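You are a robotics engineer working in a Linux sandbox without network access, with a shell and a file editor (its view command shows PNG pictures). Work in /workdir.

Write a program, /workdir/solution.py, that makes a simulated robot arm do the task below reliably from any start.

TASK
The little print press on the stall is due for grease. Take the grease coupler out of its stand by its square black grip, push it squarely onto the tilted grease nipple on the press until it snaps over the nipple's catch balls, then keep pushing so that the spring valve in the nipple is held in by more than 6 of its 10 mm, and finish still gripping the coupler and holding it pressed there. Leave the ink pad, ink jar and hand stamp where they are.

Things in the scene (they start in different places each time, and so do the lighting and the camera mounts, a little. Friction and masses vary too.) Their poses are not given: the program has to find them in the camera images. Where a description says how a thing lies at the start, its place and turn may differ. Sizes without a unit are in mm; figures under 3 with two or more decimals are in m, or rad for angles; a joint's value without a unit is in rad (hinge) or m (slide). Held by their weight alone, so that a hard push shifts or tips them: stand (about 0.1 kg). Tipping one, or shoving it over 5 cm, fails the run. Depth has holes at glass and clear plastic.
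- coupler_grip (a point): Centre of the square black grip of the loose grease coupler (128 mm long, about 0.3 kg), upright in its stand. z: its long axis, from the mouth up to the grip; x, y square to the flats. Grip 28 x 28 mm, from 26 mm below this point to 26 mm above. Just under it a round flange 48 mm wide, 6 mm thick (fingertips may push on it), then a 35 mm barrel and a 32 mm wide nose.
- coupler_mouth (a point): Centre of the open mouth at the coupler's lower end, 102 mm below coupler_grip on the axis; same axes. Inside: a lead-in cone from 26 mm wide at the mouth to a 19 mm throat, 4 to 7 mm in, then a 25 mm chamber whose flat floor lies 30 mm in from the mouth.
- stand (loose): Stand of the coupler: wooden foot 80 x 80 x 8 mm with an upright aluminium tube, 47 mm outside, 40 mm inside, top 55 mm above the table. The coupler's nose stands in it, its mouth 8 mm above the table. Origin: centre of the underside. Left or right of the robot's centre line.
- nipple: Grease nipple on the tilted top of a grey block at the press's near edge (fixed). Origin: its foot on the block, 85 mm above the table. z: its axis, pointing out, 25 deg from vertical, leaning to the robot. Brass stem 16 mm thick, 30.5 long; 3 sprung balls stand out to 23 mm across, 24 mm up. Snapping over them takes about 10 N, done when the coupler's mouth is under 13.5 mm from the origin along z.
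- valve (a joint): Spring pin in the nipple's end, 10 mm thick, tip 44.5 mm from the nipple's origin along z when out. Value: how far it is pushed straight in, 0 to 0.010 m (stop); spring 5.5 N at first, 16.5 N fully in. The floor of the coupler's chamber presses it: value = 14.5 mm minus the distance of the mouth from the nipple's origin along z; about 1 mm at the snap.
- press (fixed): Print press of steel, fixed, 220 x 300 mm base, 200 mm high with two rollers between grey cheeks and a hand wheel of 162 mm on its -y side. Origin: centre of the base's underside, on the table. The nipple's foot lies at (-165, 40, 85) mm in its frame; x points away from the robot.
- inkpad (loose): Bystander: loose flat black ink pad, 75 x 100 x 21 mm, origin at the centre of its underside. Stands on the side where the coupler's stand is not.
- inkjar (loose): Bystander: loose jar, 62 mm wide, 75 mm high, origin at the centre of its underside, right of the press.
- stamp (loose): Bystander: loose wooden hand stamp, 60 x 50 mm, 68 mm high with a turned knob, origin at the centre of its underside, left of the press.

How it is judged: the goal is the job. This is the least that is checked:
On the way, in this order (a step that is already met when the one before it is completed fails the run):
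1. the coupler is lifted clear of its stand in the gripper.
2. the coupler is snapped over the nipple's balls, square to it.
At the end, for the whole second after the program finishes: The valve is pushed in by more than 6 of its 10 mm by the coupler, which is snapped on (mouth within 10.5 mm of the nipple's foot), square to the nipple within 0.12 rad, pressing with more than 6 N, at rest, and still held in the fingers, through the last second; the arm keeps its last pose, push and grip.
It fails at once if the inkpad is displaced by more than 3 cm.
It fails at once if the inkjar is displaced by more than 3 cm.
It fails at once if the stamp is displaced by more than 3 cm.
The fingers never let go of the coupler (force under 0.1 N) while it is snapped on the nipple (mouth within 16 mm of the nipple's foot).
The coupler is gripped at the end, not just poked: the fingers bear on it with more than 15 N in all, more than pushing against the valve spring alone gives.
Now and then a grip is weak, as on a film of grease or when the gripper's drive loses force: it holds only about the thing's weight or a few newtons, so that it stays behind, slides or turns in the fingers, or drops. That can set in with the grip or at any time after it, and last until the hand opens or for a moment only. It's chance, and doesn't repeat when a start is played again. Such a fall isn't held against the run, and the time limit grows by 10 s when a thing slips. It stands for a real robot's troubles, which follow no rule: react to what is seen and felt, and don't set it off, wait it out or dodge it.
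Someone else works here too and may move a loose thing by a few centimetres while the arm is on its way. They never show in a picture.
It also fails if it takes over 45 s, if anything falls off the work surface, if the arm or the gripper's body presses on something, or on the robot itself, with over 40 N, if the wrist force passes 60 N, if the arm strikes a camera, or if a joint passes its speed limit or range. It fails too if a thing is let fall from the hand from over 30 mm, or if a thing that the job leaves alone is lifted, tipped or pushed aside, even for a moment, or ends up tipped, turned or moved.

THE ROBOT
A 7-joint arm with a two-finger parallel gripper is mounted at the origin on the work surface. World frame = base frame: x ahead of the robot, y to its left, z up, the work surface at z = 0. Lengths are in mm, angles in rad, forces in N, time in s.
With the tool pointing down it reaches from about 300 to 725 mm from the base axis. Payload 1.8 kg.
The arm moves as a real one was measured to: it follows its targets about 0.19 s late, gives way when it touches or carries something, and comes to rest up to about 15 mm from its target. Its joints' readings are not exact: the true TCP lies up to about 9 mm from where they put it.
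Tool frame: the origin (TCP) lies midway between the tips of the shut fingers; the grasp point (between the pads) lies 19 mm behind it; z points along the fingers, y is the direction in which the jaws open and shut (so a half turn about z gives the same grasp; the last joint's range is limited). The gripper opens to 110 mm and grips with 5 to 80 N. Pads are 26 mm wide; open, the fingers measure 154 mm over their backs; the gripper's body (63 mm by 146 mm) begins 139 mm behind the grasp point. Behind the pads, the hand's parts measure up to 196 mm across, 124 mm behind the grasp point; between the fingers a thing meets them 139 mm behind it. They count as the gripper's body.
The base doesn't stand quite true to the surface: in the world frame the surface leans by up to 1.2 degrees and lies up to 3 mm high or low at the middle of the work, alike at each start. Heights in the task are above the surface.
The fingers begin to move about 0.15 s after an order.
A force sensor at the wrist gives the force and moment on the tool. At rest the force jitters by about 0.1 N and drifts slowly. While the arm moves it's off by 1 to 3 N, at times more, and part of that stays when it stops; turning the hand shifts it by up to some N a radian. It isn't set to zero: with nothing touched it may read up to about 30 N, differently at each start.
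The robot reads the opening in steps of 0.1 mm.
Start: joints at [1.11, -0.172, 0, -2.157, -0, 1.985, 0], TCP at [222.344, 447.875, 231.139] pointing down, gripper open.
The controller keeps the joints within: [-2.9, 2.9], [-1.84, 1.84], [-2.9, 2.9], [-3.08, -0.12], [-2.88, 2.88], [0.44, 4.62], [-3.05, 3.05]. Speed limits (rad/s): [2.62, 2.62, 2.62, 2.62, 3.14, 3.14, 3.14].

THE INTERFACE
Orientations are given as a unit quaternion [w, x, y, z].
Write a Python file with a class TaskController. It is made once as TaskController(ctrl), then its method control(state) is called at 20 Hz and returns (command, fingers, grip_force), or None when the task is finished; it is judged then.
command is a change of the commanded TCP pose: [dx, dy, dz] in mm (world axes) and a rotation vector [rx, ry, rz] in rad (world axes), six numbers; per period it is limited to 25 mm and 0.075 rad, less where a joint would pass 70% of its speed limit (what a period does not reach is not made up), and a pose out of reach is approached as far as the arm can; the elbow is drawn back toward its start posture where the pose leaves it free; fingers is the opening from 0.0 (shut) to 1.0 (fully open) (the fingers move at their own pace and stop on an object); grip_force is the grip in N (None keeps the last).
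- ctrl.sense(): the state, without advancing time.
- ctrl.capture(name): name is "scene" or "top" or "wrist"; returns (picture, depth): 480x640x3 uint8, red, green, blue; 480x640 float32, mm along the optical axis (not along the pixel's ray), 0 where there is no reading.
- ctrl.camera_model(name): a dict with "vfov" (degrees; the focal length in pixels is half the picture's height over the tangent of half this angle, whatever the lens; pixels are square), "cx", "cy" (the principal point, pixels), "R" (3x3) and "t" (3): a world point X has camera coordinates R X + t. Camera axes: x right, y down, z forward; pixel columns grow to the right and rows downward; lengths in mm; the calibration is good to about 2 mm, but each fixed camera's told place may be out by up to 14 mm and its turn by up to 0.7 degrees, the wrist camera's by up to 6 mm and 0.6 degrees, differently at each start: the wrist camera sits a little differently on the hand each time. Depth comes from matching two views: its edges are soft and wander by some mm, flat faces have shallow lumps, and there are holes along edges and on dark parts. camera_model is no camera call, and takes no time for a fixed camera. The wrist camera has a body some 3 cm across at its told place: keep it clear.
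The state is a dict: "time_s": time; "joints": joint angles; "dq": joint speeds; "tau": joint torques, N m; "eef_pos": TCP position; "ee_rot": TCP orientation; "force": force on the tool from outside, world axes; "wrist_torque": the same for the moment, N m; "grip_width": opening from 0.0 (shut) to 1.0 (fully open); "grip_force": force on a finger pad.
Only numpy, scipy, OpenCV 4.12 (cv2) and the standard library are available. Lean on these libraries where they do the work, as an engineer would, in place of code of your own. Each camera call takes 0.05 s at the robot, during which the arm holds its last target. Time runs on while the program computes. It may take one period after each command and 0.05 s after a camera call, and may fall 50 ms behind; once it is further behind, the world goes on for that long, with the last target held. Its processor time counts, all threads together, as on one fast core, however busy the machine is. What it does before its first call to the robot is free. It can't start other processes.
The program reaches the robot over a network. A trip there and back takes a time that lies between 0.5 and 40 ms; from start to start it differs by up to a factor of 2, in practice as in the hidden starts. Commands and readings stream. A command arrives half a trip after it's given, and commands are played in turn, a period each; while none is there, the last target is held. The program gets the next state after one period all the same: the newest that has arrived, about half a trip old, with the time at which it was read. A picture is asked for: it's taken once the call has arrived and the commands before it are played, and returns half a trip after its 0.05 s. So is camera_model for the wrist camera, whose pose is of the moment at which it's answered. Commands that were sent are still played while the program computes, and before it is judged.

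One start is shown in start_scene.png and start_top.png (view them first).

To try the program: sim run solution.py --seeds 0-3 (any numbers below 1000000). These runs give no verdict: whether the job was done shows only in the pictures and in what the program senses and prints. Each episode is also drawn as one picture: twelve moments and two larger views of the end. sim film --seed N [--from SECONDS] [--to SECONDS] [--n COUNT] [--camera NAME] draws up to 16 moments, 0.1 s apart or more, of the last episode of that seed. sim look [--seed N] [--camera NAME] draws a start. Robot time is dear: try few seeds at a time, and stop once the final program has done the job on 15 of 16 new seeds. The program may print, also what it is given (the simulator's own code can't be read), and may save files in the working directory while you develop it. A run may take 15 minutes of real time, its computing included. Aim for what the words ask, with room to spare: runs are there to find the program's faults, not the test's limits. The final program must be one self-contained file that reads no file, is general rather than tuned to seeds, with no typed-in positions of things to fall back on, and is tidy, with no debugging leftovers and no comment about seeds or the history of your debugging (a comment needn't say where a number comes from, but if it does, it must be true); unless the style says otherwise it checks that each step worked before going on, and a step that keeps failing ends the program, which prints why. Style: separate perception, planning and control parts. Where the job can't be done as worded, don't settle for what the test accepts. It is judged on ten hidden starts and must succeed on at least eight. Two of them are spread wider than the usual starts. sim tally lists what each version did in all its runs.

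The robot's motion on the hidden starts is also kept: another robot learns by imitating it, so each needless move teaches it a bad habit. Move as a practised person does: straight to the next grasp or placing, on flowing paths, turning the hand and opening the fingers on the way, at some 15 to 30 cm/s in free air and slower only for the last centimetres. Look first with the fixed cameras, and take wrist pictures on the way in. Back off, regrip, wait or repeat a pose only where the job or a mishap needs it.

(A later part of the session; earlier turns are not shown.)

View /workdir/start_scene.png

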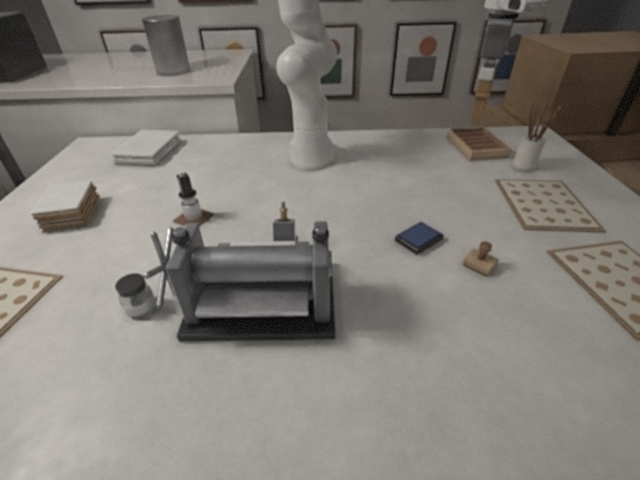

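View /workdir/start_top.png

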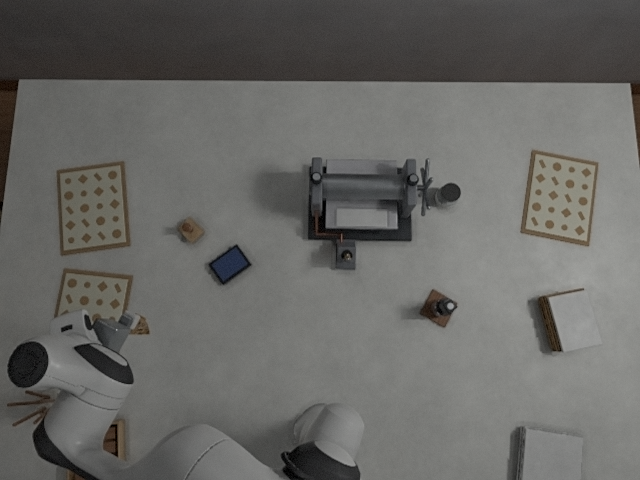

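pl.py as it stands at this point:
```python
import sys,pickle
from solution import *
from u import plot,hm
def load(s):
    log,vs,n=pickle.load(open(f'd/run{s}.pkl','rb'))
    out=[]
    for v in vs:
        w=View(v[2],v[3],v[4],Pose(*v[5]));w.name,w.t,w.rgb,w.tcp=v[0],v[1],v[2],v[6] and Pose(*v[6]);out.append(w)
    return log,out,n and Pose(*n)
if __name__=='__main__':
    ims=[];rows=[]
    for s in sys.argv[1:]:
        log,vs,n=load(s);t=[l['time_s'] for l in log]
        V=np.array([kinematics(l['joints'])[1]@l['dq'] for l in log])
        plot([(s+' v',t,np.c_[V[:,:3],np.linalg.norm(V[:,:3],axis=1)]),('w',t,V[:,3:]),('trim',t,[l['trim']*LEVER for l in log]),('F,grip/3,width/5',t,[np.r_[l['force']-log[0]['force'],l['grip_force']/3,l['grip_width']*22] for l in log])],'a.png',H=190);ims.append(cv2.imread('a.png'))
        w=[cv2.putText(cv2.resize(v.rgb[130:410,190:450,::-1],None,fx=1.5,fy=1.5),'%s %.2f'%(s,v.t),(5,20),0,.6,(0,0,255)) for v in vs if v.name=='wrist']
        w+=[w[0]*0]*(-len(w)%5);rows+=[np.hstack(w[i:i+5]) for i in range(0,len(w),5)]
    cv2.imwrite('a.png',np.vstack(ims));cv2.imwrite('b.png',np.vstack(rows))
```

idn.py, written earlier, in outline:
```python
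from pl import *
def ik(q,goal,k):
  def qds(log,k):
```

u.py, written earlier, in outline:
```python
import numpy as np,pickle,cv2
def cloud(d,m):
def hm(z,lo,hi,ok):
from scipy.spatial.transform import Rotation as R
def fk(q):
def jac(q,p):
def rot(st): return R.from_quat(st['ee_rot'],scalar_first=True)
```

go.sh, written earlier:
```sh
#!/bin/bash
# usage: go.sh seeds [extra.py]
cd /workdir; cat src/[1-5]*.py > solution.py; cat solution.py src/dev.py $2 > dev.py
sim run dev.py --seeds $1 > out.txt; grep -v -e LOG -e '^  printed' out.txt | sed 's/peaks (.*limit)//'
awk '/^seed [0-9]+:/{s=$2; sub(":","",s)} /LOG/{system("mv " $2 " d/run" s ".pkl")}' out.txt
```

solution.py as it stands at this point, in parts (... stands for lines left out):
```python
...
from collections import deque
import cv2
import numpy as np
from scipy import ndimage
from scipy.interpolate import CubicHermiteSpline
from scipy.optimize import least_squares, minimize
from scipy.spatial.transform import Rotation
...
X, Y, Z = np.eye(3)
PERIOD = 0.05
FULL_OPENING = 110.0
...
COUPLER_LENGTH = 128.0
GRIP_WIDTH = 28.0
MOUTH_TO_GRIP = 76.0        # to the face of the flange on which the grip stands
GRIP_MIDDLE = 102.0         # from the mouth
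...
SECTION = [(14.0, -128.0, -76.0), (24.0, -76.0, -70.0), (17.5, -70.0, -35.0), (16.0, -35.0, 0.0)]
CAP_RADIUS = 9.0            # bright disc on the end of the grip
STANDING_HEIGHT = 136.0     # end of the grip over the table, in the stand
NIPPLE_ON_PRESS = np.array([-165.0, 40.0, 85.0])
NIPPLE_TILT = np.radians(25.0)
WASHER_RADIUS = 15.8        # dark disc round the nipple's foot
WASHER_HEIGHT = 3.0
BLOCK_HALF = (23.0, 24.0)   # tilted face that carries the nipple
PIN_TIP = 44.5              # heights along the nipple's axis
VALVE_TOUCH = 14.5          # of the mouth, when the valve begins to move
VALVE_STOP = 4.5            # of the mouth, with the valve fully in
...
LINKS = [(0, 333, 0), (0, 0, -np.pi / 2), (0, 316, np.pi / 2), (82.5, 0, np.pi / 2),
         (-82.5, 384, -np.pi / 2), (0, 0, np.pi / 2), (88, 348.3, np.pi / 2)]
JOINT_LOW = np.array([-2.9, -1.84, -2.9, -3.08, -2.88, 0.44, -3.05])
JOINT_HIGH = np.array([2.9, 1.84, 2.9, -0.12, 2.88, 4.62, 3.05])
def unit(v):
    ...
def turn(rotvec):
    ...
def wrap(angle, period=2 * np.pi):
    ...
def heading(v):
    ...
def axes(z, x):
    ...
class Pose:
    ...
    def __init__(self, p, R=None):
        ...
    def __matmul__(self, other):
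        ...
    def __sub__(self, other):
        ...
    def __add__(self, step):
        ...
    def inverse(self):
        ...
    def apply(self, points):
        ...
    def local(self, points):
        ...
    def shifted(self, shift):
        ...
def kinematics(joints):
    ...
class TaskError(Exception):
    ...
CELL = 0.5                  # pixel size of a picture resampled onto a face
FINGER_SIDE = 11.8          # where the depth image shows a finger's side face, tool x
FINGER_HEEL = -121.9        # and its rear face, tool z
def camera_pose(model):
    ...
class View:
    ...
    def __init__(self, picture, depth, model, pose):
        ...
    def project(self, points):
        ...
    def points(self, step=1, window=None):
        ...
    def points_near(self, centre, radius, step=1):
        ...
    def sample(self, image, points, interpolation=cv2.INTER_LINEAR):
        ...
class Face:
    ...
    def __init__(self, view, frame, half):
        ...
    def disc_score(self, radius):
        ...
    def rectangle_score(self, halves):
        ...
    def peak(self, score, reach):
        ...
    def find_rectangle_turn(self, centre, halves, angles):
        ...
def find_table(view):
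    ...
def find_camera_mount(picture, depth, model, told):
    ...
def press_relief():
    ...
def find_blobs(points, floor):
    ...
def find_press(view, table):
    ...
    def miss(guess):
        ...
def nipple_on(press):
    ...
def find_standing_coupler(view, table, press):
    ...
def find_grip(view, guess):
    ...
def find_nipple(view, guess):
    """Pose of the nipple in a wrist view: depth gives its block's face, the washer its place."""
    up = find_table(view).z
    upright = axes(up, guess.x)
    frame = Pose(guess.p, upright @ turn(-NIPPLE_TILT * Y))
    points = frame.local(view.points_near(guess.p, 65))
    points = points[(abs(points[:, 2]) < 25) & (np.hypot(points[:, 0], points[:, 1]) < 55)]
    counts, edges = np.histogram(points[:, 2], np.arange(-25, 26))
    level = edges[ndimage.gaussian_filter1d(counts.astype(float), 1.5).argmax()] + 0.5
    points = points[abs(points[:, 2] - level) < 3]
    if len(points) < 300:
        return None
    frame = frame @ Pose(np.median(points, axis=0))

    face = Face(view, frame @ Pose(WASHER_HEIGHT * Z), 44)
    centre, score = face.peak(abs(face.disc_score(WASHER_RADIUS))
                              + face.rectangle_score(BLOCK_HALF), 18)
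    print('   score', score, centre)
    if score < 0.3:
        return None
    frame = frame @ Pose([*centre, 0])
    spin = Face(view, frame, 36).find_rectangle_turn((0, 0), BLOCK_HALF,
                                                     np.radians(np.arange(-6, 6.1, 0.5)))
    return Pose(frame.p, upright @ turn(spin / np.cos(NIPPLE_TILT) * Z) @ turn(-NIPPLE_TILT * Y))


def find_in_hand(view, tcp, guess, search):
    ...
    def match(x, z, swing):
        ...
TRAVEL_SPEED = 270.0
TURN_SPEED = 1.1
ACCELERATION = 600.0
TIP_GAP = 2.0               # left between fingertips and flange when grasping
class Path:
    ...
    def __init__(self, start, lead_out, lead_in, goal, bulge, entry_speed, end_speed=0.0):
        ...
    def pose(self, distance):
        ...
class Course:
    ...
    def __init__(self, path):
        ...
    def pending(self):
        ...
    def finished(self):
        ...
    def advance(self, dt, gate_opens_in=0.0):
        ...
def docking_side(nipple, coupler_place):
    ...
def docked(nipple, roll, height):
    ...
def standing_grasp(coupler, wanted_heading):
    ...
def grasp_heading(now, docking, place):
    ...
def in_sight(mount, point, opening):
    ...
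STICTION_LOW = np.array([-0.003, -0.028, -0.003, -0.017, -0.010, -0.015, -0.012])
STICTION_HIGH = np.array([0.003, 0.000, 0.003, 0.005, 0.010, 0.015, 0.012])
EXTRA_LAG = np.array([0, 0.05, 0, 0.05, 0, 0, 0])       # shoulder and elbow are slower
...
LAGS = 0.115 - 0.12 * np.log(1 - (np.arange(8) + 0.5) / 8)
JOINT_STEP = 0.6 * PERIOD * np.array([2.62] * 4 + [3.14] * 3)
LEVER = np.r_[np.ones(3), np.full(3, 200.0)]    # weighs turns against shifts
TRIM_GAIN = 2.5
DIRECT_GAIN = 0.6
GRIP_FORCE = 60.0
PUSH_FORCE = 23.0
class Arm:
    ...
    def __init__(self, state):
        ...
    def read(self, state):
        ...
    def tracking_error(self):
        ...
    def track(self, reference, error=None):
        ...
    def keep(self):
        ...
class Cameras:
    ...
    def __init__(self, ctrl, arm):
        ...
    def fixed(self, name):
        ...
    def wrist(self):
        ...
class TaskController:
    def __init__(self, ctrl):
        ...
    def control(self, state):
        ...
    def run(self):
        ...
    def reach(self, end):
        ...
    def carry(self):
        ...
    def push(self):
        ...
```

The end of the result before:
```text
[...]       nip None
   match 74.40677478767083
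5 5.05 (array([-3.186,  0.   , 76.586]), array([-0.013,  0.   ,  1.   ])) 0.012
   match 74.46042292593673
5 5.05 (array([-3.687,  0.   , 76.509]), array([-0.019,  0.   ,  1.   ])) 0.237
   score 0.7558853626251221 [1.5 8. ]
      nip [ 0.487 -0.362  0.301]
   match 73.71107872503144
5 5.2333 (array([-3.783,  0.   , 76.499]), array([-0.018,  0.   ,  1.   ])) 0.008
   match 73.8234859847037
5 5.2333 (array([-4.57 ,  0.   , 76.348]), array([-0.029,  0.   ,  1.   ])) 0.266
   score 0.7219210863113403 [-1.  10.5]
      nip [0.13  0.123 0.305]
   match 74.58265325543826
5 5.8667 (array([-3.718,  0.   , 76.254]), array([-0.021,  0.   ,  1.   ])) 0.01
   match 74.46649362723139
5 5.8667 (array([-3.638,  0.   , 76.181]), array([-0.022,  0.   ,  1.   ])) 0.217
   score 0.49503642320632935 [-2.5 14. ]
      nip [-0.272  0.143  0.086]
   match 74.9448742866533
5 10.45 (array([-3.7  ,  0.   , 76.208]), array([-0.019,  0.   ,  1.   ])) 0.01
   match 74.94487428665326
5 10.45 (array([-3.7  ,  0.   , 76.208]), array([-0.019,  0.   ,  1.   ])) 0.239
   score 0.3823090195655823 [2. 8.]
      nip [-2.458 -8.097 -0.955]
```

```bash
cd /workdir; sed -i 's/if score < 0.3:/if score < 0.45:/' src/2*; ./go.sh 6-17 | grep -v -e drawn -e '   match' | sed 's/np.float64//;s/array//g' | cut -c1-110
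```

```text
seed 6: ran (10.57 s, 0.05 s of it while the program computed)
  : {'wrist_N': 20.71, 'joint_speed': 0.38}
    grip 1.3083 201.4678129922615 (([383.25, 249.31,  16.03]), (42.00008058444294))
    grip 2.3333 78.9291888124668 (([381.68, 251.87,  14.76]), (42.000213588261204))
    close 2.9333 [-2.47  0.41 -0.81]
    closed 3.2333 25.88235294117647 59.669486664028 [-3.87  6.14 83.33] [-0.    0.01  1.  ]
    hand (([-6.1 ,  0.  , 83.09]), ([-0.02,  0.  ,  1.  ]))
    hand (([-3.87,  0.  , 82.9 ]), ([0., 0., 1.]))
       score 0.9695273041725159 [0. 1.]
    nipple 4.7 [-64.14 114.37  96.3 ] (([516.28,   1.02,  93.58]), (-3.0411437435114523))
    hand (([-5.47,  0.  , 83.12]), ([-0.01,  0.  ,  1.  ]))
       score 0.7224678993225098 [-4.  11.5]
    nipple 5.2833 [-16.68  16.05  84.1 ] (([515.47,   2.08,  91.52]), (-3.0459234197107907))
    5.83 [-4.19  1.65 48.94] [-0.1  -0.23 -0.13] [-0.01  0.   -1.  ] 59.65921926863416
    6.03 [-5.24  0.07 39.72] [-0.03  0.2  -0.2 ] [-0.01  0.   -1.  ] 59.66262697504476
    6.23 [-3.81  0.22 32.85] [-0.15  0.19 -0.02] [-0.  0. -1.] 59.66251437254357
    7.18 [ 0.42  1.35 11.24] [-3.31  2.6  10.23] [ 0.  0. -1.] 59.655551801753894
    8.18 [0.18 1.67 5.6 ] [-4.13  2.27 19.14] [ 0.  0. -1.] 59.66619205409529
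    9.13 [-0.05  1.51  5.47] [-3.3   2.53 21.84] [ 0.  0. -1.] 59.64621058382363
seed 7: ran (13.07 s, 0.07 s of it while the program computed)
  : {'wrist_N': 20.66, 'joint_speed': 0.29}
    grip 3.5167 160.79557904796533 (([ 389.32, -389.64,   18.  ]), (62.98505376579263))
    grip 4.1 75.82116860900194 (([ 386.57, -386.94,   14.46]), (61.988104630757995))
    close 4.75 [-2.37 -0.89  0.91]
    closed 5.05 25.88235294117647 59.51803200232462 [-1.29 -8.72 85.06] [-0.01 -0.02  1.  ]
    hand (([ 1.37,  0.  , 83.  ]), ([-0.03,  0.  ,  1.  ]))
    hand (([ 0.62,  0.  , 82.68]), ([-0.04,  0.  ,  1.  ]))
       score 0.909731388092041 [-1.5  3. ]
    nipple 6.9583 [ -34.14 -135.14   89.35] (([548.84,   2.42,  88.21]), (-8.705572374653544))
    hand (([ 1.35,  0.  , 82.74]), ([-0.03,  0.  ,  1.  ]))
       score 0.7638335227966309 [ -5.5 -11.5]
    nipple 7.5833 [ -7.13 -20.89  84.21] (([550.72,   5.38,  91.16]), (-8.699325692089477))
    8.33 [-9.05 -3.53 47.32] [-0.5   0.13 -0.96] [-0.02 -0.01 -1.  ] 59.543680752494765
    8.53 [-7.39 -1.71 40.3 ] [-1.79 -0.4   7.57] [-0.01 -0.   -1.  ] 59.540820346755936
    8.73 [ 0.34  0.33 37.28] [-0.49 -0.21 -0.13] [ 0.01  0.   -1.  ] 59.620875295850055
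    9.68 [-0.57  0.11  9.15] [-0.19 -0.43  8.68] [ 0.  0. -1.] 59.620242303008126
    10.68 [2.01 0.16 2.99] [-2.96 -0.   16.42] [ 0.01 -0.   -1.  ] 59.62570493956264
    11.63 [1.6  0.11 2.34] [-1.79 -0.41 23.01] [ 0.  0. -1.] 59.623378689702804
seed 8: ran (10.76 s, 0.07 s of it while the program computed)
  : {'wrist_N': 20.96, 'joint_speed': 0.35}
    grip 1.4583 197.99390411381387 (([371.96, 206.82,  16.68]), (59.999417538486256))
    grip 2.2917 69.27502812670802 (([369.26, 211.55,  13.3 ]), (60.99667105160495))
    close 3.0917 [ 1.69  2.71 -0.77]
    closed 3.3917 25.67529411764706 59.92888552391378 [-3.8   5.73 80.93] [-0.01  0.01  1.  ]
    hand (([-5.61,  0.  , 78.97]), ([-0.,  0.,  1.]))
    hand (([-5.51,  0.  , 79.04]), ([-0.,  0.,  1.]))
       score 0.6675876379013062 [-7.5 -7. ]
    nipple 4.4417 [-51.6  141.26  75.29] (([484.49,  52.66,  91.56]), (10.232196521358937))
    hand (([-6.68,  0.  , 78.84]), ([-0.01,  0.  ,  1.  ]))
       score 0.7501038908958435 [-3.5 12. ]
    nipple 5.325 [-12.41  11.5   86.38] (([482.63,  54.14,  88.96]), (10.228155214889487))
    6.03 [-7.12  0.58 49.72] [-0.11 -0.37 -0.34] [-0.01 -0.   -1.  ] 59.93033527813168
    6.22 [-3.35  0.48 41.4 ] [0.57 0.13 0.29] [-0.01 -0.   -1.  ] 59.93058172399827
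    6.42 [-2.07  0.08 34.49] [ 0.44  0.13 -0.02] [-0.01 -0.   -1.  ] 59.93051613981038
    7.38 [ 1.28  0.32 10.81] [-0.91  1.75  9.43] [ 0.01 -0.   -1.  ] 59.94703058866435
    8.38 [2.1  0.2  4.73] [-3.79  1.33 20.47] [ 0.01 -0.   -1.  ] 59.95263529064687
    9.32 [2.   0.22 4.69] [-3.38  1.31 21.36] [ 0.01 -0.   -1.  ] 59.952669052117926
seed 9: ran (11.13 s, 0.05 s of it while the program computed)
  : {'wrist_N': 19.93, 'joint_speed': 0.29}
    grip 1.125 214.0230226549208 (([427.79, 320.04,  16.72]), (14.002504482264532))
    grip 2.0917 73.33181509250319 (([424.32, 320.28,  13.86]), (15.004911946938174))
    close 2.7917 [-0.62  1.97 -1.84]
    closed 3.0917 25.67529411764706 59.966976170144335 [-7.72  3.54 83.67] [-0.02  0.01  1.  ]
    hand (([-9.13,  0.  , 83.51]), ([-0.01,  0.  ,  1.  ]))
    hand (([-10.17,   0.  ,  83.43]), ([-0.02,  0.  ,  1.  ]))
       score 0.8387501239776611 [-4. -3.]
    nipple 5.1333 [-50.35 131.53  92.38] (([590.25,  -5.88,  91.1 ]), (9.838144764781001))
    hand (([-9.66,  0.  , 83.74]), ([-0.02,  0.  ,  1.  ]))
       score 0.7931954860687256 [ 0.  10.5]
    nipple 5.8083 [-9.18 22.42 86.44] (([588.79,  -5.29,  88.59]), (9.829921335611509))
    6.41 [-1.5  -1.52 50.34] [-0.27  0.03 -0.02] [-0. -0. -1.] 59.96629767887498
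    6.61 [-1.14 -1.18 43.07] [-0.21 -0.16 -0.11] [-0. -0. -1.] 59.96608733976245
    6.81 [-0.92  1.48 35.84] [-0.23 -0.12  0.47] [-0. -0. -1.] 59.96588617294037
    7.76 [ 0.61  1.87 15.64] [-0.11  0.68  1.42] [ 0.  0. -1.] 59.96486353147702
    8.76 [1.48 1.48 5.93] [-2.53  2.2  16.12] [ 0.  0. -1.] 59.97389605980061
    9.71 [1.16 1.1  5.11] [-1.95  2.34 22.8 ] [ 0. -0. -1.] 59.98468994870346
seed 10: ran (11.79 s, 0.07 s of it while the program computed)
  : {'wrist_N': 21.64, 'joint_speed': 0.34}
    grip 2.725 174.7068440118384 (([ 392.15, -184.42,   17.03]), (84.99892192273062))
    grip 3.3583 74.59678283065942 (([ 388.86, -181.56,   14.18]), (84.99909605915278))
    close 4.0083 [-2.97 -1.74 -0.6 ]
    closed 4.3083 25.778823529411763 59.97404909332545 [-1.2  -3.25 82.24] [ 0.   -0.01  1.  ]
    hand (([ 1.9 ,  0.  , 81.33]), ([-0.,  0.,  1.]))
    hand (([ 2.25,  0.  , 81.45]), ([0.01, 0.  , 1.  ]))
       score 0.8031669855117798 [0. 2.]
    nipple 5.825 [ -59.1  -123.92   95.32] (([600.7 ,  57.04,  89.81]), (-11.58724007376067))
    hand (([ 1.52,  0.  , 81.4 ]), ([-0.,  0.,  1.]))
       score 0.7401273250579834 [ -4.5 -12. ]
    nipple 6.45 [-10.84 -16.15  83.9 ] (([600.73,  59.28,  90.8 ]), (-11.588970651025155))
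    7.05 [-2.78 -1.79 49.07] [ 0.32  0.31 -0.1 ] [-0.01 -0.   -1.  ] 59.97747020344832
    7.25 [-4.41 -1.14 39.27] [-0.02 -0.42  4.64] [-0.01 -0.   -1.  ] 59.984542126967426
    7.45 [-3.56 -3.34 31.74] [-0.03  0.05 -0.3 ] [-0.01 -0.   -1.  ] 59.98319058257039
    8.4 [ 0.38 -0.58 14.27] [-0.01 -0.54 -2.28] [ 0. -0. -1.] 59.98333793517304
    9.4 [ 1.59 -0.07  4.57] [-2.75 -1.32 15.25] [ 0.01 -0.   -1.  ] 59.989783267361645
    10.35 [1.37 0.06 3.2 ] [-3.21 -1.83 23.4 ] [ 0.01  0.   -1.  ] 59.99047166855689
seed 11: ran (11.5 s, 0.06 s of it while the program computed)
  : {'wrist_N': 20.38, 'joint_speed': 0.38}
    grip 1.3583 219.2519012533699 (([403.72, 200.54,  18.44]), (75.99939476094485))
    grip 2.3917 72.76700242536656 (([400.63, 203.75,  13.03]), (78.9978007199809))
    close 3.2417 [0.87 2.71 0.07]
    closed 3.5417 25.67529411764706 59.96073991795129 [-5.58  5.8  81.16] [-0.01  0.01  1.  ]
    hand (([-7.65,  0.  , 79.75]), ([-0.01,  0.  ,  1.  ]))
    hand (([-7.7 ,  0.  , 79.57]), ([-0.01,  0.  ,  1.  ]))
       score 0.7197754979133606 [1.  3.5]
    nipple 5.3417 [-95.22  80.26 111.57] (([563.63, -10.85,  91.01]), (-16.02161205498295))
    hand (([-7.87,  0.  , 79.68]), ([-0.01,  0.  ,  1.  ]))
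       score 0.631436824798584 [-3. 13.]
    nipple 6.1167 [-16.33   5.15  87.68] (([563.67,  -7.64,  89.83]), (-16.02446689650673))
    6.77 [-2.72 -3.69 50.56] [ 0.13 -0.03 -0.18] [-0.01 -0.01 -1.  ] 42.09911181640109
    6.97 [-5.1  -0.87 40.15] [ 1.21 -0.44  2.99] [-0.01 -0.   -1.  ] 42.09798701006491
    7.17 [-4.08 -0.03 33.62] [-0.3  -0.02 -0.1 ] [-0.01 -0.   -1.  ] 42.09900154913612
    8.12 [ 2.03  0.67 17.66] [-1.75 -0.21  5.73] [ 0.01  0.   -1.  ] 59.994655570135365
    9.12 [2.14 1.05 2.52] [-1.7  -0.68 15.72] [ 0.01 -0.   -1.  ] 59.98699995663628
    10.07 [1.89 0.68 1.43] [-2.12  0.73 22.77] [ 0.  0. -1.] 59.98633514148423
seed 12: ran (12.47 s, 0.07 s of it while the program computed)
  : {'wrist_N': 20.09, 'joint_speed': 0.26}
    grip 3.1583 161.33676219448296 (([ 434.35, -303.49,   15.93]), (60.99057104684274))
    grip 3.7917 76.12137707959549 (([ 431.74, -300.28,   12.7 ]), (60.993956223354836))
    close 4.4417 [-2.16 -0.3   1.33]
    closed 4.7417 25.88235294117647 59.495596232882235 [-2.38 -9.19 86.  ] [-0.01 -0.02  1.  ]
    hand (([ 1.8 ,  0.  , 83.43]), ([-0.01,  0.  ,  1.  ]))
    hand (([ 2.67,  0.  , 83.38]), ([-0.,  0.,  1.]))
       score 0.9512118101119995 [-2.5  2. ]
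    nipple 6.6083 [ -20.95 -135.97   84.4 ] (([561.67,  70.68,  87.62]), (-10.246273276807884))
    hand (([ 0.97,  0.  , 83.52]), ([-0.02,  0.  ,  1.  ]))
       score 0.851855456829071 [ -5.5 -11. ]
    nipple 7.1917 [ -6.84 -25.36  83.44] (([561.85,  71.37,  89.1 ]), (-10.246820259698463))
    7.74 [-4.02  1.59 46.57] [-0.34  0.04  0.09] [-0.01 -0.   -1.  ] 59.48261309968075
    7.94 [-2.67 -1.5  39.3 ] [0.67 0.05 0.4 ] [-0.01 -0.   -1.  ] 59.482872784137726
    8.14 [-2.91 -3.82 30.77] [ 0.76 -0.36 -0.03] [-0.01 -0.   -1.  ] 59.48300776159158
    9.09 [ 1.44 -1.08 15.99] [ 0.9  -1.81 -0.38] [ 0. -0. -1.] 59.48973122749294
    10.09 [ 1.56 -0.24  3.67] [-2.48 -1.42 16.22] [ 0. -0. -1.] 59.49066366010811
    11.04 [ 1.26 -0.23  3.35] [-1.67 -1.72 22.87] [ 0.  0. -1.] 59.490948622114956
seed 13: ran (12.6 s, 0.06 s of it while the program computed)
  : {'wrist_N': 19.38, 'joint_speed': 0.26}
    grip 3.1 190.51153912366505 (([ 417.67, -324.63,   18.44]), (56.993057750772614))
    grip 3.775 77.08817872178815 (([ 414.68, -322.79,   15.68]), (56.991967146522235))
    close 4.425 [-3.34 -1.21  1.23]
    closed 4.725 25.88235294117647 59.57866928417843 [-1.44 -7.38 84.14] [-0.   -0.01  1.  ]
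    hand (([-0.01,  0.  , 83.2 ]), ([-0.03,  0.  ,  1.  ]))
    hand (([ 1.15,  0.  , 83.1 ]), ([-0.02,  0.  ,  1.  ]))
       score 0.8832347393035889 [1. 0.]
    nipple 6.525 [ -44.33 -123.11   99.3 ] (([586.31,  10.46,  91.15]), (-7.669689442301166))
    hand (([ 1.24,  0.  , 82.95]), ([-0.02,  0.  ,  1.  ]))
       score 0.8153475522994995 [  0.5 -10.5]
    nipple 7.1583 [ -4.43 -22.42  86.55] (([587.14,  14.16,  91.91]), (-7.668419586448655))
    7.86 [-0.43 -0.9  52.45] [-0.39  0.04 -0.18] [-0. -0. -1.] 59.57895327207382
    8.06 [-3.45 -0.41 42.47] [-0.09 -0.29 -0.15] [-0.01 -0.   -1.  ] 59.57866057701523
    8.26 [-4.32 -1.94 32.79] [ 0.56  0.05 -0.32] [-0.01 -0.   -1.  ] 59.57872916120891
    9.21 [ 0.75 -0.56 17.04] [-0.53 -0.85 -0.66] [ 0. -0. -1.] 59.60049239620822
    10.21 [ 1.44 -0.32  3.7 ] [-2.34 -0.6  16.06] [ 0. -0. -1.] 59.59831323882099
    11.16 [ 1.24 -0.37  3.  ] [-2.02 -0.7  21.64] [ 0.  0. -1.] 59.58322074729949
seed 14: ran (10.77 s, 0.05 s of it while the program computed)
  : {'wrist_N': 21.13, 'joint_speed': 0.31}
    grip 0.9667 179.03872255849964 (([369.8 , 337.3 ,  16.73]), (83.00006428057998))
    grip 1.8917 79.01752303919217 (([367.93, 337.04,  15.28]), (84.00011547729899))
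    close 2.6417 [ 0.77  1.21 -1.77]
    closed 2.9417 25.67529411764706 59.90793699852475 [-6.4   4.82 83.46] [-0.01  0.01  1.  ]
    hand (([-8.49,  0.  , 88.53]), ([-0.,  0.,  1.]))
    hand (([-9.07,  0.  , 88.45]), ([-0.01,  0.  ,  1.  ]))
       score 0.8534600734710693 [-3. -4.]
    nipple 4.6333 [-43.6  134.76  91.9 ] (([536.48,  47.38,  93.52]), (12.738806607770329))
    hand (([-8.83,  0.  , 88.38]), ([-0.,  0.,  1.]))
       score 0.6975544095039368 [-0.5 13. ]
    nipple 5.35 [-6.46 16.19 85.3 ] (([535.49,  48.48,  90.56]), (12.729804983615495))
    6.05 [-4.91 -0.64 49.31] [ 0.21 -0.56 -0.14] [-0.01  0.   -1.  ] 59.99968873056673
    6.25 [-5.28  1.25 40.08] [ 0.56  0.03 -0.39] [-0.01  0.   -1.  ] 60.00016817704818
    6.45 [-2.82  1.94 32.75] [0.88 0.27 0.33] [-0. -0. -1.] 59.999952289399516
    7.4 [ 1.77  0.31 15.51] [-3.18  0.66 10.41] [ 0.  0. -1.] 60.045989134166575
    8.4 [1.35 0.4  9.81] [-2.54  0.9  19.37] [ 0.  0. -1.] 60.047387335525855
    9.35 [1.11 0.25 9.67] [-2.15  1.19 22.36] [ 0. -0. -1.] 60.04702717649707
seed 15: ran (11.09 s, 0.07 s of it while the program computed)
  : {'wrist_N': 20.36, 'joint_speed': 0.47}
    grip 1.1667 195.54766973332954 (([383.33, 293.39,  16.74]), (69.9995906946518))
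    grip 2.3 74.26217330041145 (([382.13, 294.77,  15.09]), (70.0000634531559))
    close 3.0 [ 0.33  0.38 -1.27]
    closed 3.3 25.67529411764706 59.96404463438187 [-3.48  0.47 79.8 ] [-0.  0.  1.]
    hand (([-5.92,  0.  , 80.41]), ([-0.,  0.,  1.]))
    hand (([-6.57,  0.  , 80.28]), ([-0.01,  0.  ,  1.  ]))
       score 0.729276180267334 [-3.  5.]
    nipple 4.6583 [-131.23   23.55  104.57] (([567.1 , 203.49,  91.85]), (-15.710484737965066))
    hand (([-6.05,  0.  , 80.25]), ([-0.01,  0.  ,  1.  ]))
       score 0.5650668144226074 [-2. 14.]
    nipple 5.7417 [-11.02  -0.5   85.36] (([569.02, 205.99,  92.24]), (-15.712337467711965))
    6.34 [-4.43 -5.75 48.13] [-0.26 -0.28 -0.45] [-0.01 -0.01 -1.  ] 59.96283926797332
    6.54 [-4.   -4.43 39.18] [-0.29 -0.35 -0.66] [-0.01 -0.01 -1.  ] 59.96285607434402
    6.74 [-2.17  0.78 32.76] [-0.5  -0.04 -0.91] [ 0.  0. -1.] 59.96290354287339
    7.69 [-1.37 -0.18 12.67] [-4.19 -2.02  8.98] [-0.  0. -1.] 59.997973353274574
    8.69 [-1.62 -0.4   6.74] [-4.69 -2.02 16.14] [ 0. -0. -1.] 60.001098502652894
    9.64 [-1.77 -0.42  5.45] [-4.54 -2.76 22.  ] [ 0.  0. -1.] 60.00745566390833
seed 16: ran (12.6 s, 0.06 s of it while the program computed)
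  : {'wrist_N': 20.2, 'joint_speed': 0.26}
    grip 3.2917 170.4004657347853 (([ 374.75, -349.05,   18.37]), (36.97582654013974))
    grip 3.975 75.40507849626468 (([ 371.97, -345.22,   14.61]), (35.97442989399703))
    close 4.625 [-1.26 -0.91 -1.43]
    closed 4.925 25.778823529411763 59.91279306027991 [-1.31 -2.1  80.2 ] [-0.   -0.01  1.  ]
    hand (([ 1.82,  0.  , 79.46]), ([0.01, 0.  , 1.  ]))
    hand (([ 0.97,  0.  , 79.47]), ([-0.,  0.,  1.]))
       score 0.9120147824287415 [-1.5  3. ]
    nipple 6.4833 [ -64.74 -119.59  101.56] (([570.  , -77.41,  87.85]), (-4.973401978871673))
    hand (([ 0.9 ,  0.  , 79.32]), ([-0.,  0.,  1.]))
       score 0.7545983791351318 [ -4.5 -10.5]
    nipple 7.1083 [-13.6  -16.12  83.24] (([571.64, -73.62,  90.68]), (-4.967111299741368))
    7.86 [-7.45  0.38 47.45] [-0.33  0.01 -0.27] [-0.01  0.   -1.  ] 59.91189002722857
    8.06 [-4.15  0.7  41.44] [0.17 0.13 0.76] [-0.  0. -1.] 59.97649639513838
    8.26 [-0.9   0.57 35.97] [-0.49  0.22 -0.18] [ 0.  0. -1.] 59.97661576173414
    9.21 [-0.76  0.13 10.25] [-1.51  0.24  8.91] [-0. -0. -1.] 59.97713021479285
    10.21 [0.85 0.31 4.38] [-3.43  0.4  16.11] [ 0.  0. -1.] 59.97398273648287
    11.16 [0.61 0.3  3.57] [-2.71  0.65 22.19] [ 0. -0. -1.] 59.9601539216421
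seed 17: ran (11.49 s, 0.07 s of it while the program computed)
  : {'wrist_N': 22.18, 'joint_speed': 0.32}
    grip 1.2917 189.1256866637768 (([387.3 , 269.37,  17.53]), (13.003971532432784))
    grip 2.2333 74.15646033889233 (([384.4 , 270.32,  13.49]), (14.002458624465268))
    close 2.9333 [-0.46  1.51 -1.33]
    closed 3.2333 25.67529411764706 59.952867841830084 [-9.39  2.58 83.02] [-0.02  0.01  1.  ]
    hand (([-10.91,   0.  ,  81.89]), ([-0.03,  0.  ,  1.  ]))
    hand (([-11.91,   0.  ,  81.64]), ([-0.03,  0.  ,  1.  ]))
       score 0.979830265045166 [1. 1.]
    nipple 5.35 [-90.16  95.43 106.71] (([586.72,  13.87,  91.15]), (-3.3300243665383307))
    hand (([-11.43,   0.  ,  81.89]), ([-0.03,  0.  ,  1.  ]))
       score 0.6757922172546387 [-2.5 13. ]
    nipple 6.1333 [-15.08   7.97  84.16] (([586.23,  15.88,  89.23]), (-3.332484277727252))
    6.73 [-0.4  -0.34 53.5 ] [-0.07 -0.49  0.32] [-0. -0. -1.] 59.95257143140407
    6.93 [-1.04  0.66 45.44] [ 0.32  0.04 -0.62] [-0.  0. -1.] 59.952409307279595
    7.13 [-2.09  0.6  37.16] [-0.36  0.04 -0.36] [-0.01  0.   -1.  ] 59.952352714999506
    8.08 [-0.19  1.38 12.64] [0.02 1.83 6.6 ] [ 0.  0. -1.] 59.96346352322689
    9.08 [0.58 0.81 5.49] [-3.29  2.06 15.31] [ 0. -0. -1.] 59.97668311077632
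    10.03 [0.41 0.78 4.11] [-4.08  1.46 23.85] [ 0. -0. -1.] 59.987548185940796
12 run
```

```bash
cd /workdir; cat > t3.py <<'E'
from pl import *
from idn import ik
s=sys.argv[1];log=load(s)[0]
t=np.array([l['time_s'] for l in log]);Q=np.array([l['joints'] for l in log]);dq=np.array([l['dq'] for l in log]);ts=np.r_[t[1:]-.05,t[-1]]
f=lambda k:np.array([ik(np.array([np.interp(tn+.23,t,c) for c in Q.T]),Pose(*l[k]),0) for l,tn in zip(log,ts)])
qc,qr=f('cmd'),f('ref');S=[]
for j in (1,3,4,5):
    S.append((f'j{j+1} R:cmd-q-.19dq G:dq/10 B:ref-q(lag) K:lead',t,np.clip(np.c_[np.interp(t,ts+.07,qc[:,j])-Q[:,j]-.17*dq[:,j],dq[:,j]/10,np.interp(t,ts+.25,qr[:,j])-Q[:,j],[l['lead'][j] for l in log]],-.05,.05)))
for s in (11,14):
    log=load(s)[0];S.append((f'{s} grip',[l['time_s'] for l in log],[[l['grip_force'],l['grip_width']*110,5*(l['force']-log[0]['force'])[2]] for l in log]))
plot(S,'a.png',H=290)
E
python3 t3.py 7
```

View /workdir/a.png

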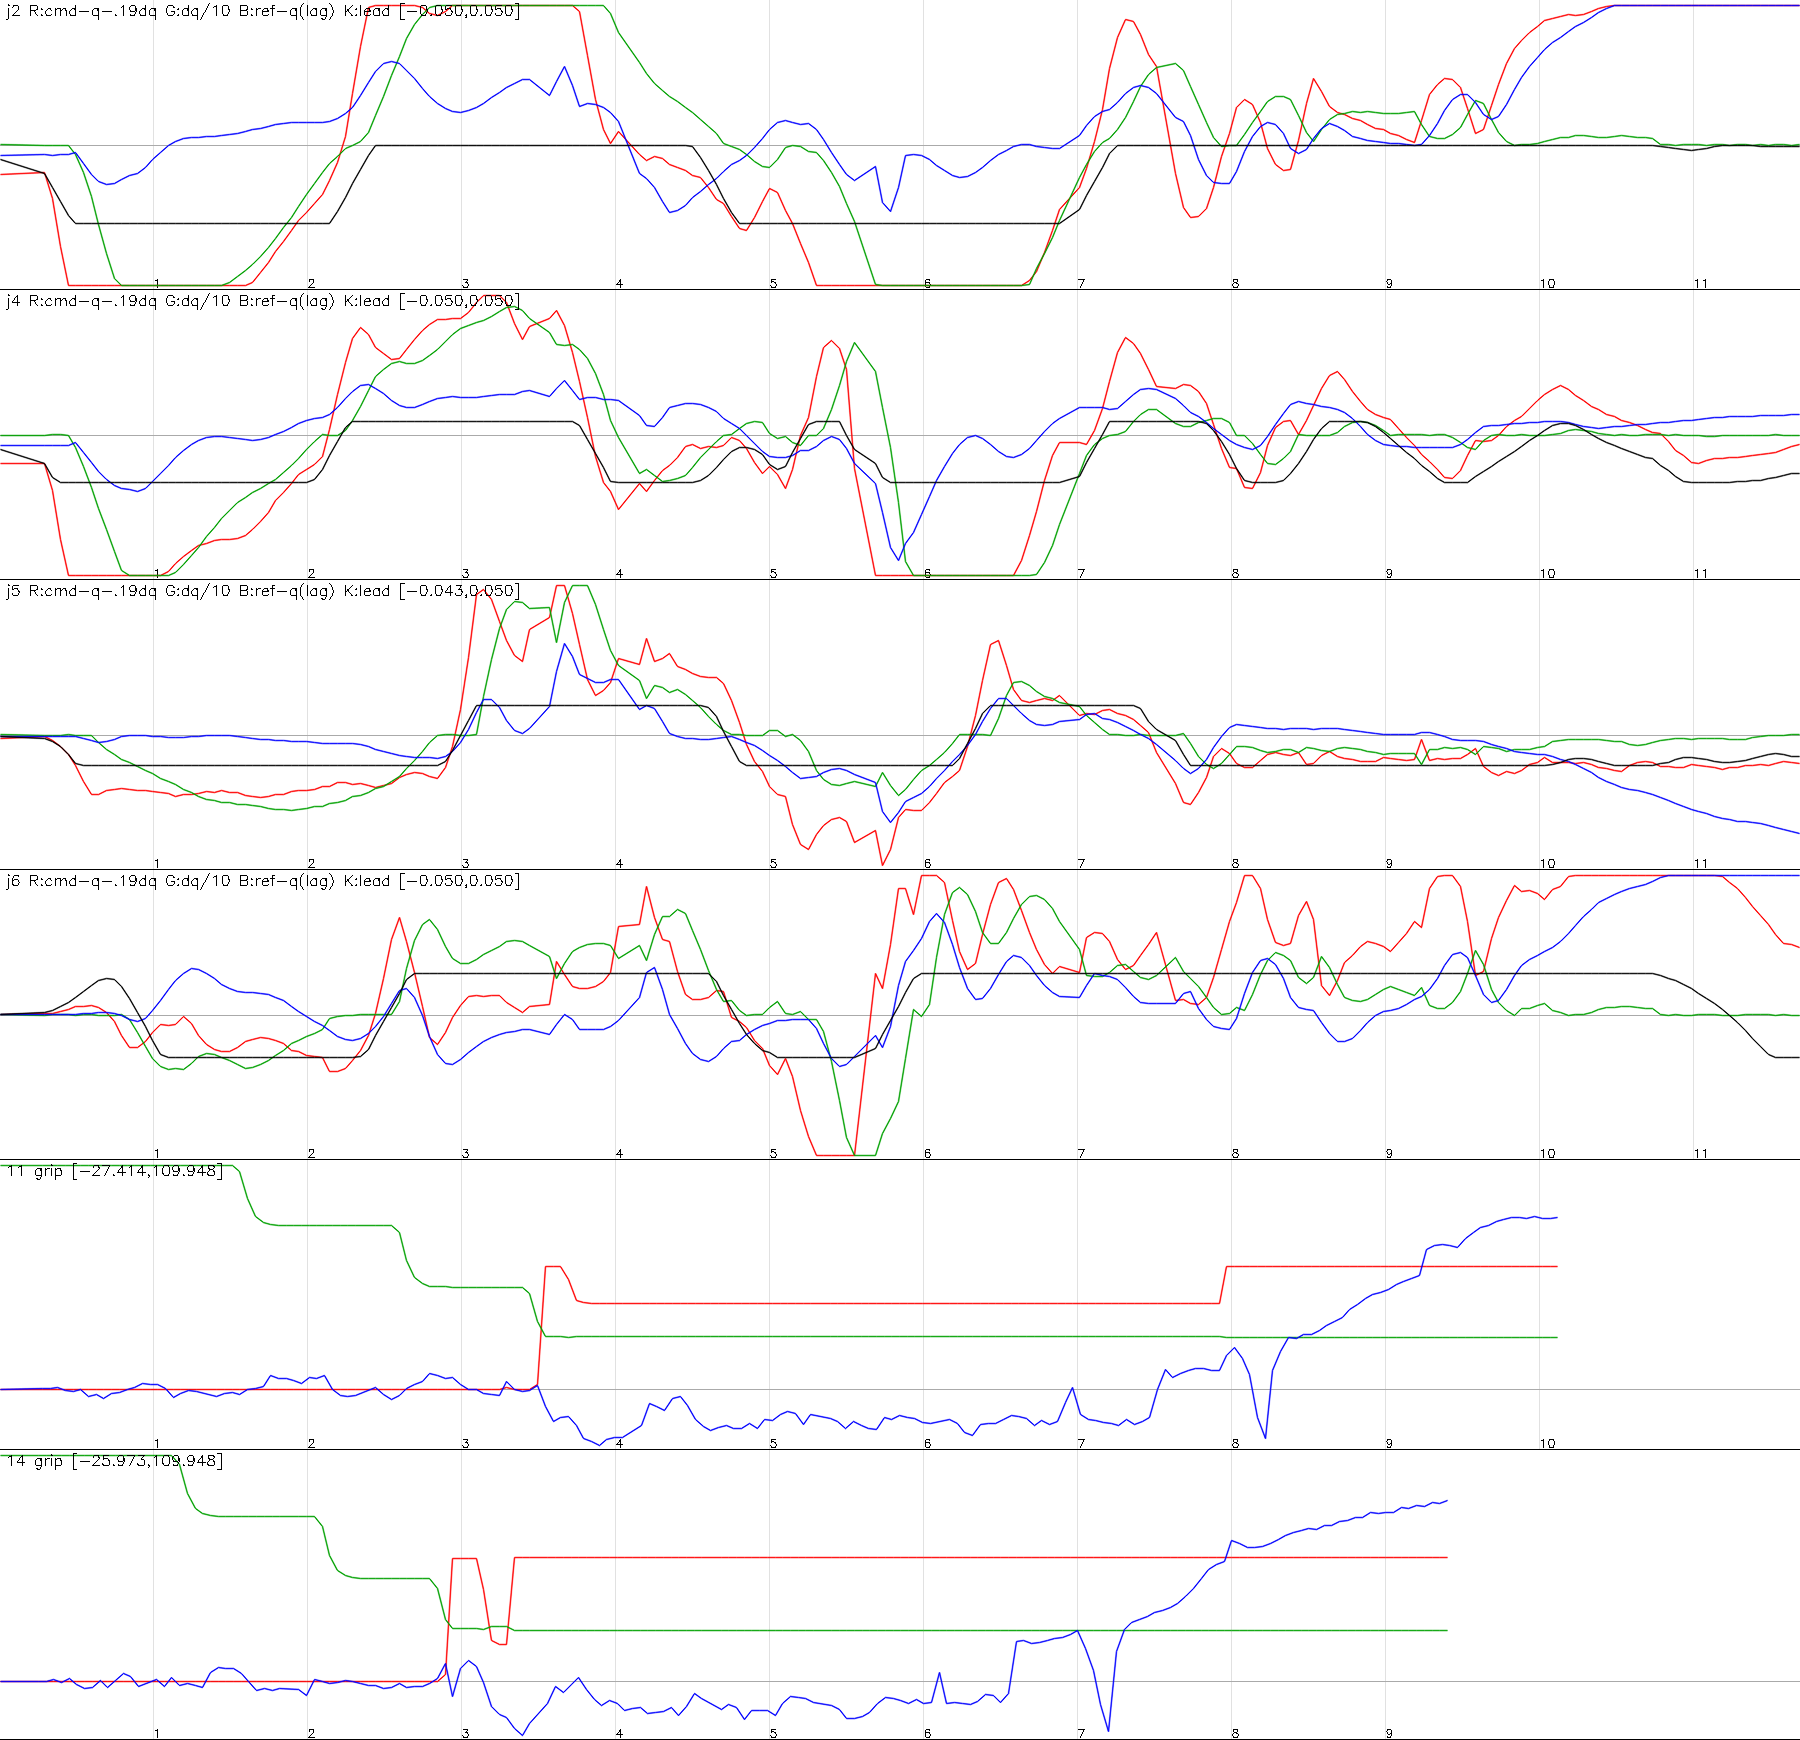

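```bash
cd /workdir; cat > idn2.py <<'E'
from pl import *
from idn import ik
from u import fk
np.set_printoptions(precision=3,suppress=True,linewidth=200)
D=[]
for s in range(4,18):
    log=load(s)[0];t=np.array([l['time_s'] for l in log]);Q=np.array([l['joints'] for l in log]);ts=np.r_[t[1:]-.05,t[-1]]
    pic=np.r_[False,np.diff(t)>.06]
    qc=np.array([ik(np.array([np.interp(tn+.23,t,c) for c in Q.T]),Pose(*l['cmd']),0) for l,tn in zip(log,ts)])
    J=np.array([kinematics(q)[1] for q in Q]);J[:,:3]/=1000
    G=[]
    for q in Q:
        T=fk(q);G.append([[np.cross(T[j][:3,2],T[i][:3,a])[2]*(j<=i) for i in range(1,7) for a in range(2)] for j in range(7)])
    ng=np.argmax([l['grip_force']>1 for l in log])
    D.append(dict(t=t,ts=ts,Q=Q,qc=qc,J=J,G=np.array(G),dq=np.array([l['dq'] for l in log]),tau=np.array([l['tau'] for l in log]),ng=ng,N=np.array([np.linalg.svd(j)[2][-1] for j in J]),F=np.array([l['force']-log[0]['force'] for l in log])))
pickle.dump(D,open('d/id.pkl','wb'))
for dl in (.04,.06,.08,.1,.12,.14):
    A=[];b=[]
    for d in D:
        e=np.array([np.interp(d['t'],d['ts']+dl,c) for c in d['qc'].T]).T-d['Q']
        for i in range(3,len(e)):
            J=d['J'][i];v=d['dq'][i];Kt=J[:3].T@J[:3];Kr=J[3:].T@J[3:]
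            n=d['N'][i]*[40,30,50,25,35,25,10];Pn=np.eye(7)-np.outer(n,n)/(n@n)
            A.append(Pn@np.c_[np.diag(e[i]),Kt@e[i],Kr@e[i],-np.diag(v),-Kt@v,-Kr@v,d['G'][i]]);b.append(Pn@d['tau'][i])
    A=np.vstack(A);b=np.hstack(b);x=np.linalg.lstsq(A,b)[0];print(dl,(A@x-b).std(),x[:9],x[9:18])
print(x[18:])
A=[];b=[]
for d in D:
    a=np.gradient(d['dq'],d['t'],axis=0)
    for i in range(3,d['ng']-1):
        v=d['dq'][i];m=abs(v)>.02;J=d['J'][i]
        A.append(np.c_[np.diag(np.sign(v)),np.diag(v),np.diag(a[i]),d['G'][i]][m]);b.append(d['tau'][i][m])
A=np.vstack(A);b=np.hstack(b);x=np.linalg.lstsq(A,b)[0];print((A@x-b).std(),x[:7],x[7:14],x[14:21],x[21:],sep='\n')
E
python3 idn2.py
```

```text
0.04 0.5800241834135648 [ 28.699  41.751  42.074  -2.571  23.11   13.979   5.549 174.958   0.337] [ 7.912 10.763  9.752 -1.75   4.377  2.401  0.902 26.427  0.031]
0.06 0.5143339856409056 [ 39.036  43.748  55.291  -1.493  24.201  15.941   6.606 189.343   0.584] [ 9.181 10.681 11.274 -1.148  4.362  2.633  1.084 26.571  0.054]
0.08 0.44482448505707955 [ 50.732  45.524  71.305   0.118  24.832  18.11    7.722 204.308   1.054] [10.293 10.464 12.752 -0.436  4.218  2.825  1.244 26.218  0.105]
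0.1 0.38475454482303156 [ 62.265  46.906  86.95    2.348  25.111  20.462   9.004 218.768   1.341] [10.955 10.085 13.477  0.415  3.948  2.959  1.392 25.325  0.107]
0.12 0.3569377558628198 [ 70.111  47.998  98.225   4.843  25.521  22.403   9.812 232.615   1.264] [10.621  9.58  12.991  1.204  3.61   2.9    1.387 23.935  0.047]
0.14 0.3659394332123632 [ 75.281  48.849 105.475   7.169  25.94   24.074  10.266 245.863   0.286] [ 9.677  8.956 11.573  1.912  3.164  2.698  1.274 22.105 -0.129]
[ -1.722 -34.723   9.553   0.603  -6.727  21.393   0.814   0.959   2.882  -2.002   0.017   0.093]
0.3891013329297971
[0.752 0.928 0.811 0.777 0.764 0.88  0.343]
[-0.108  0.091  0.022  0.329 -0.067 -0.18   0.049]
[1.429 1.546 1.378 0.764 0.105 0.004 0.052]
[  0.563 -33.222   7.412  -0.355  -6.16   20.94   -1.147   0.842   2.444   0.696   0.07    0.103]
```

```bash
cd /workdir; cat > dyn.py <<'E'
import numpy as np
from u import fk
MS=[4.97,.65,3.23,3.59,1.23,1.67,.74,1.3]
CM=np.array([[0,0,-.047],[0,-.029,0],[.027,.039,-.066],[-.053,.104,.027],[-.012,.041,-.038],[.06,-.014,-.01],[.01,0,.06],[0,0,.18]])
IN=[.02,.01,.025,.025,.02,.004,.008,.006]
def mass(q):
    T=fk(q);z=np.array([t[:3,2] for t in T]);o=np.array([t[:3,3] for t in T])/1000;M=np.zeros((7,7))
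    for k in range(8):
        i=min(k,6);m=(np.arange(7)<=i)[:,None];Jv=np.cross(z,o[i]+T[i][:3,:3]@CM[k]-o)*m;M+=MS[k]*Jv@Jv.T+IN[k]*(z*m)@(z*m).T
    return M
def solve(A,b,F,v):
    v=v.copy()
    for _ in range(4):
        for j in range(7):
            r=b[...,j]-(A[...,j,:]*v).sum(-1)+A[...,j,j]*v[...,j];v[...,j]=np.sign(r)*np.maximum(abs(r)-F[...,j],0)/A[...,j,j]
    return v
E
cat > idn3.py <<'E'
from pl import *
from dyn import *
np.set_printoptions(precision=3,suppress=True,linewidth=200)
D=pickle.load(open('d/id.pkl','rb'));h=.0125;tt=np.arange(0,8.3,h)
ip=lambda t,A,T=tt:np.array([np.interp(T,t,c) for c in A.reshape(len(t),-1).T]).T.reshape(len(T),*A.shape[1:])
st=lambda f:np.stack([f(d) for d in D],1)
Q=st(lambda d:CubicHermiteSpline(d['t'],d['Q'],d['dq'])(tt));J=st(lambda d:ip(d['t'],d['J']));M=st(lambda d:ip(d['t'],np.array([mass(q) for q in d['Q']])))
def cmd(d):
    trip=np.median(np.diff(d['t'])[1:][np.diff(d['t'])[1:]>.06])-.1
    return ip(np.c_[d['ts'],d['ts']+.0499].ravel()+trip*.8,np.stack([np.vstack([d['Q'][:1],d['qc'][:-1]]),d['qc']],1).reshape(-1,7))
QC=st(cmd);W=st(lambda d:(tt<d['t'][-1]-(4.3 if d is D[0] or d is D[1] else 3.3))&(abs(tt-d['t'][d['ng']]-.2)>.25));PL=st(lambda d:tt>d['t'][d['ng']]+.1)
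Kt=np.einsum('teaj,teak->tejk',J[:,:,:3],J[:,:,:3]);Kr=np.einsum('teaj,teak->tejk',J[:,:,3:],J[:,:,3:])
p0=np.r_[40,30,50,25,35,25,10,400,15,6,7,7,5,4,3,1.5,45,2,.75,.93,.8,.78,.76,.88,.34,1,.15,.08,.03]
def sim(Xs):
    p=p0*np.exp(Xs[:,:len(p0)]);B=Xs[:,None,len(p0):];dg=lambda a:(a[:,:,None]*np.eye(7))[:,None];sc=lambda i:p[:,i,None,None,None]
    q=np.tile(Q[0],(len(p),1,1));v=q*0;out=[];arm=dg(np.c_[np.tile(p[:,26:27],4),np.tile(p[:,27:28],3)])
    for i in range(len(tt)-1):
        k=np.maximum(i+.5-p[:,28]/h,0);k0=k.astype(int);a=(k-k0)[:,None,None];qd=QC[k0]*(1-a)+QC[k0+1]*a
        K=dg(p[:,:7])+sc(7)*Kt[i]+sc(8)*Kr[i];Dm=dg(p[:,9:16])+sc(16)*Kt[i]+sc(17)*Kr[i];Mm=sc(25)*M[i]+arm
        b=(Mm@v[...,None]+h*K@(qd-q)[...,None])[...,0]+h*(B-3*J[i,:,2]*PL[i,:,None])
        v=solve(Mm+h*Dm,b,h*p[:,None,18:25],v);q=q+h*v
        if i%4==0: out.append(np.concatenate([(J[i]@(q-Q[i+1])[...,None])[...,0]*[1e3,1e3,1e3,300,300,200],(q-Q[i+1])*60],-1)[:,W[i]])
    return np.concatenate(out,1)
x=np.zeros(len(p0)+7)
for it in range(9):
    R=sim(x+np.vstack([0*x,.03*np.eye(len(x))]));print(it,np.sqrt((R[0]**2).mean(0))[:6]);R=R.reshape(len(R),-1);A=(R[1:]-R[0]).T/.03
    x-=np.linalg.solve(A.T@A+150*np.eye(len(x)),A.T@R[0]+40*x)
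p=p0*np.exp(x[:len(p0)]);print(p[:9],p[9:18],p[18:25],p[25:],x[len(p0):],sep='\n');np.save('d/dyn.npy',np.r_[p,x[len(p0):]])
E
time python3 idn3.py
```

```text
0 [2.908 6.924 4.541 3.448 3.571 3.651]
1 [2.318 2.716 2.75  1.114 1.373 1.074]
2 [1.937 2.024 2.081 0.973 0.822 0.859]
3 [1.645 1.805 1.919 0.91  0.86  0.71 ]
4 [1.584 1.795 1.884 0.888 0.882 0.704]
5 [1.56  1.796 1.881 0.895 0.891 0.706]
6 [1.548 1.797 1.886 0.891 0.896 0.702]
7 [1.545 1.797 1.885 0.891 0.899 0.703]
8 [1.542 1.796 1.886 0.891 0.901 0.702]
[ 77.243  40.189 104.061  19.711 111.623  35.418   4.624 155.361   5.773]
[12.197  7.919 14.429  6.129 12.946  3.743  0.6    9.025  0.862]
[0.515 0.531 0.438 0.379 2.452 1.238 0.136]
[0.474 0.41  0.02  0.066]
[-0.241  0.333 -0.163  0.243  0.1    0.222 -0.007]

real	0m13.125s
user	0m15.937s
sys	0m0.154s
```

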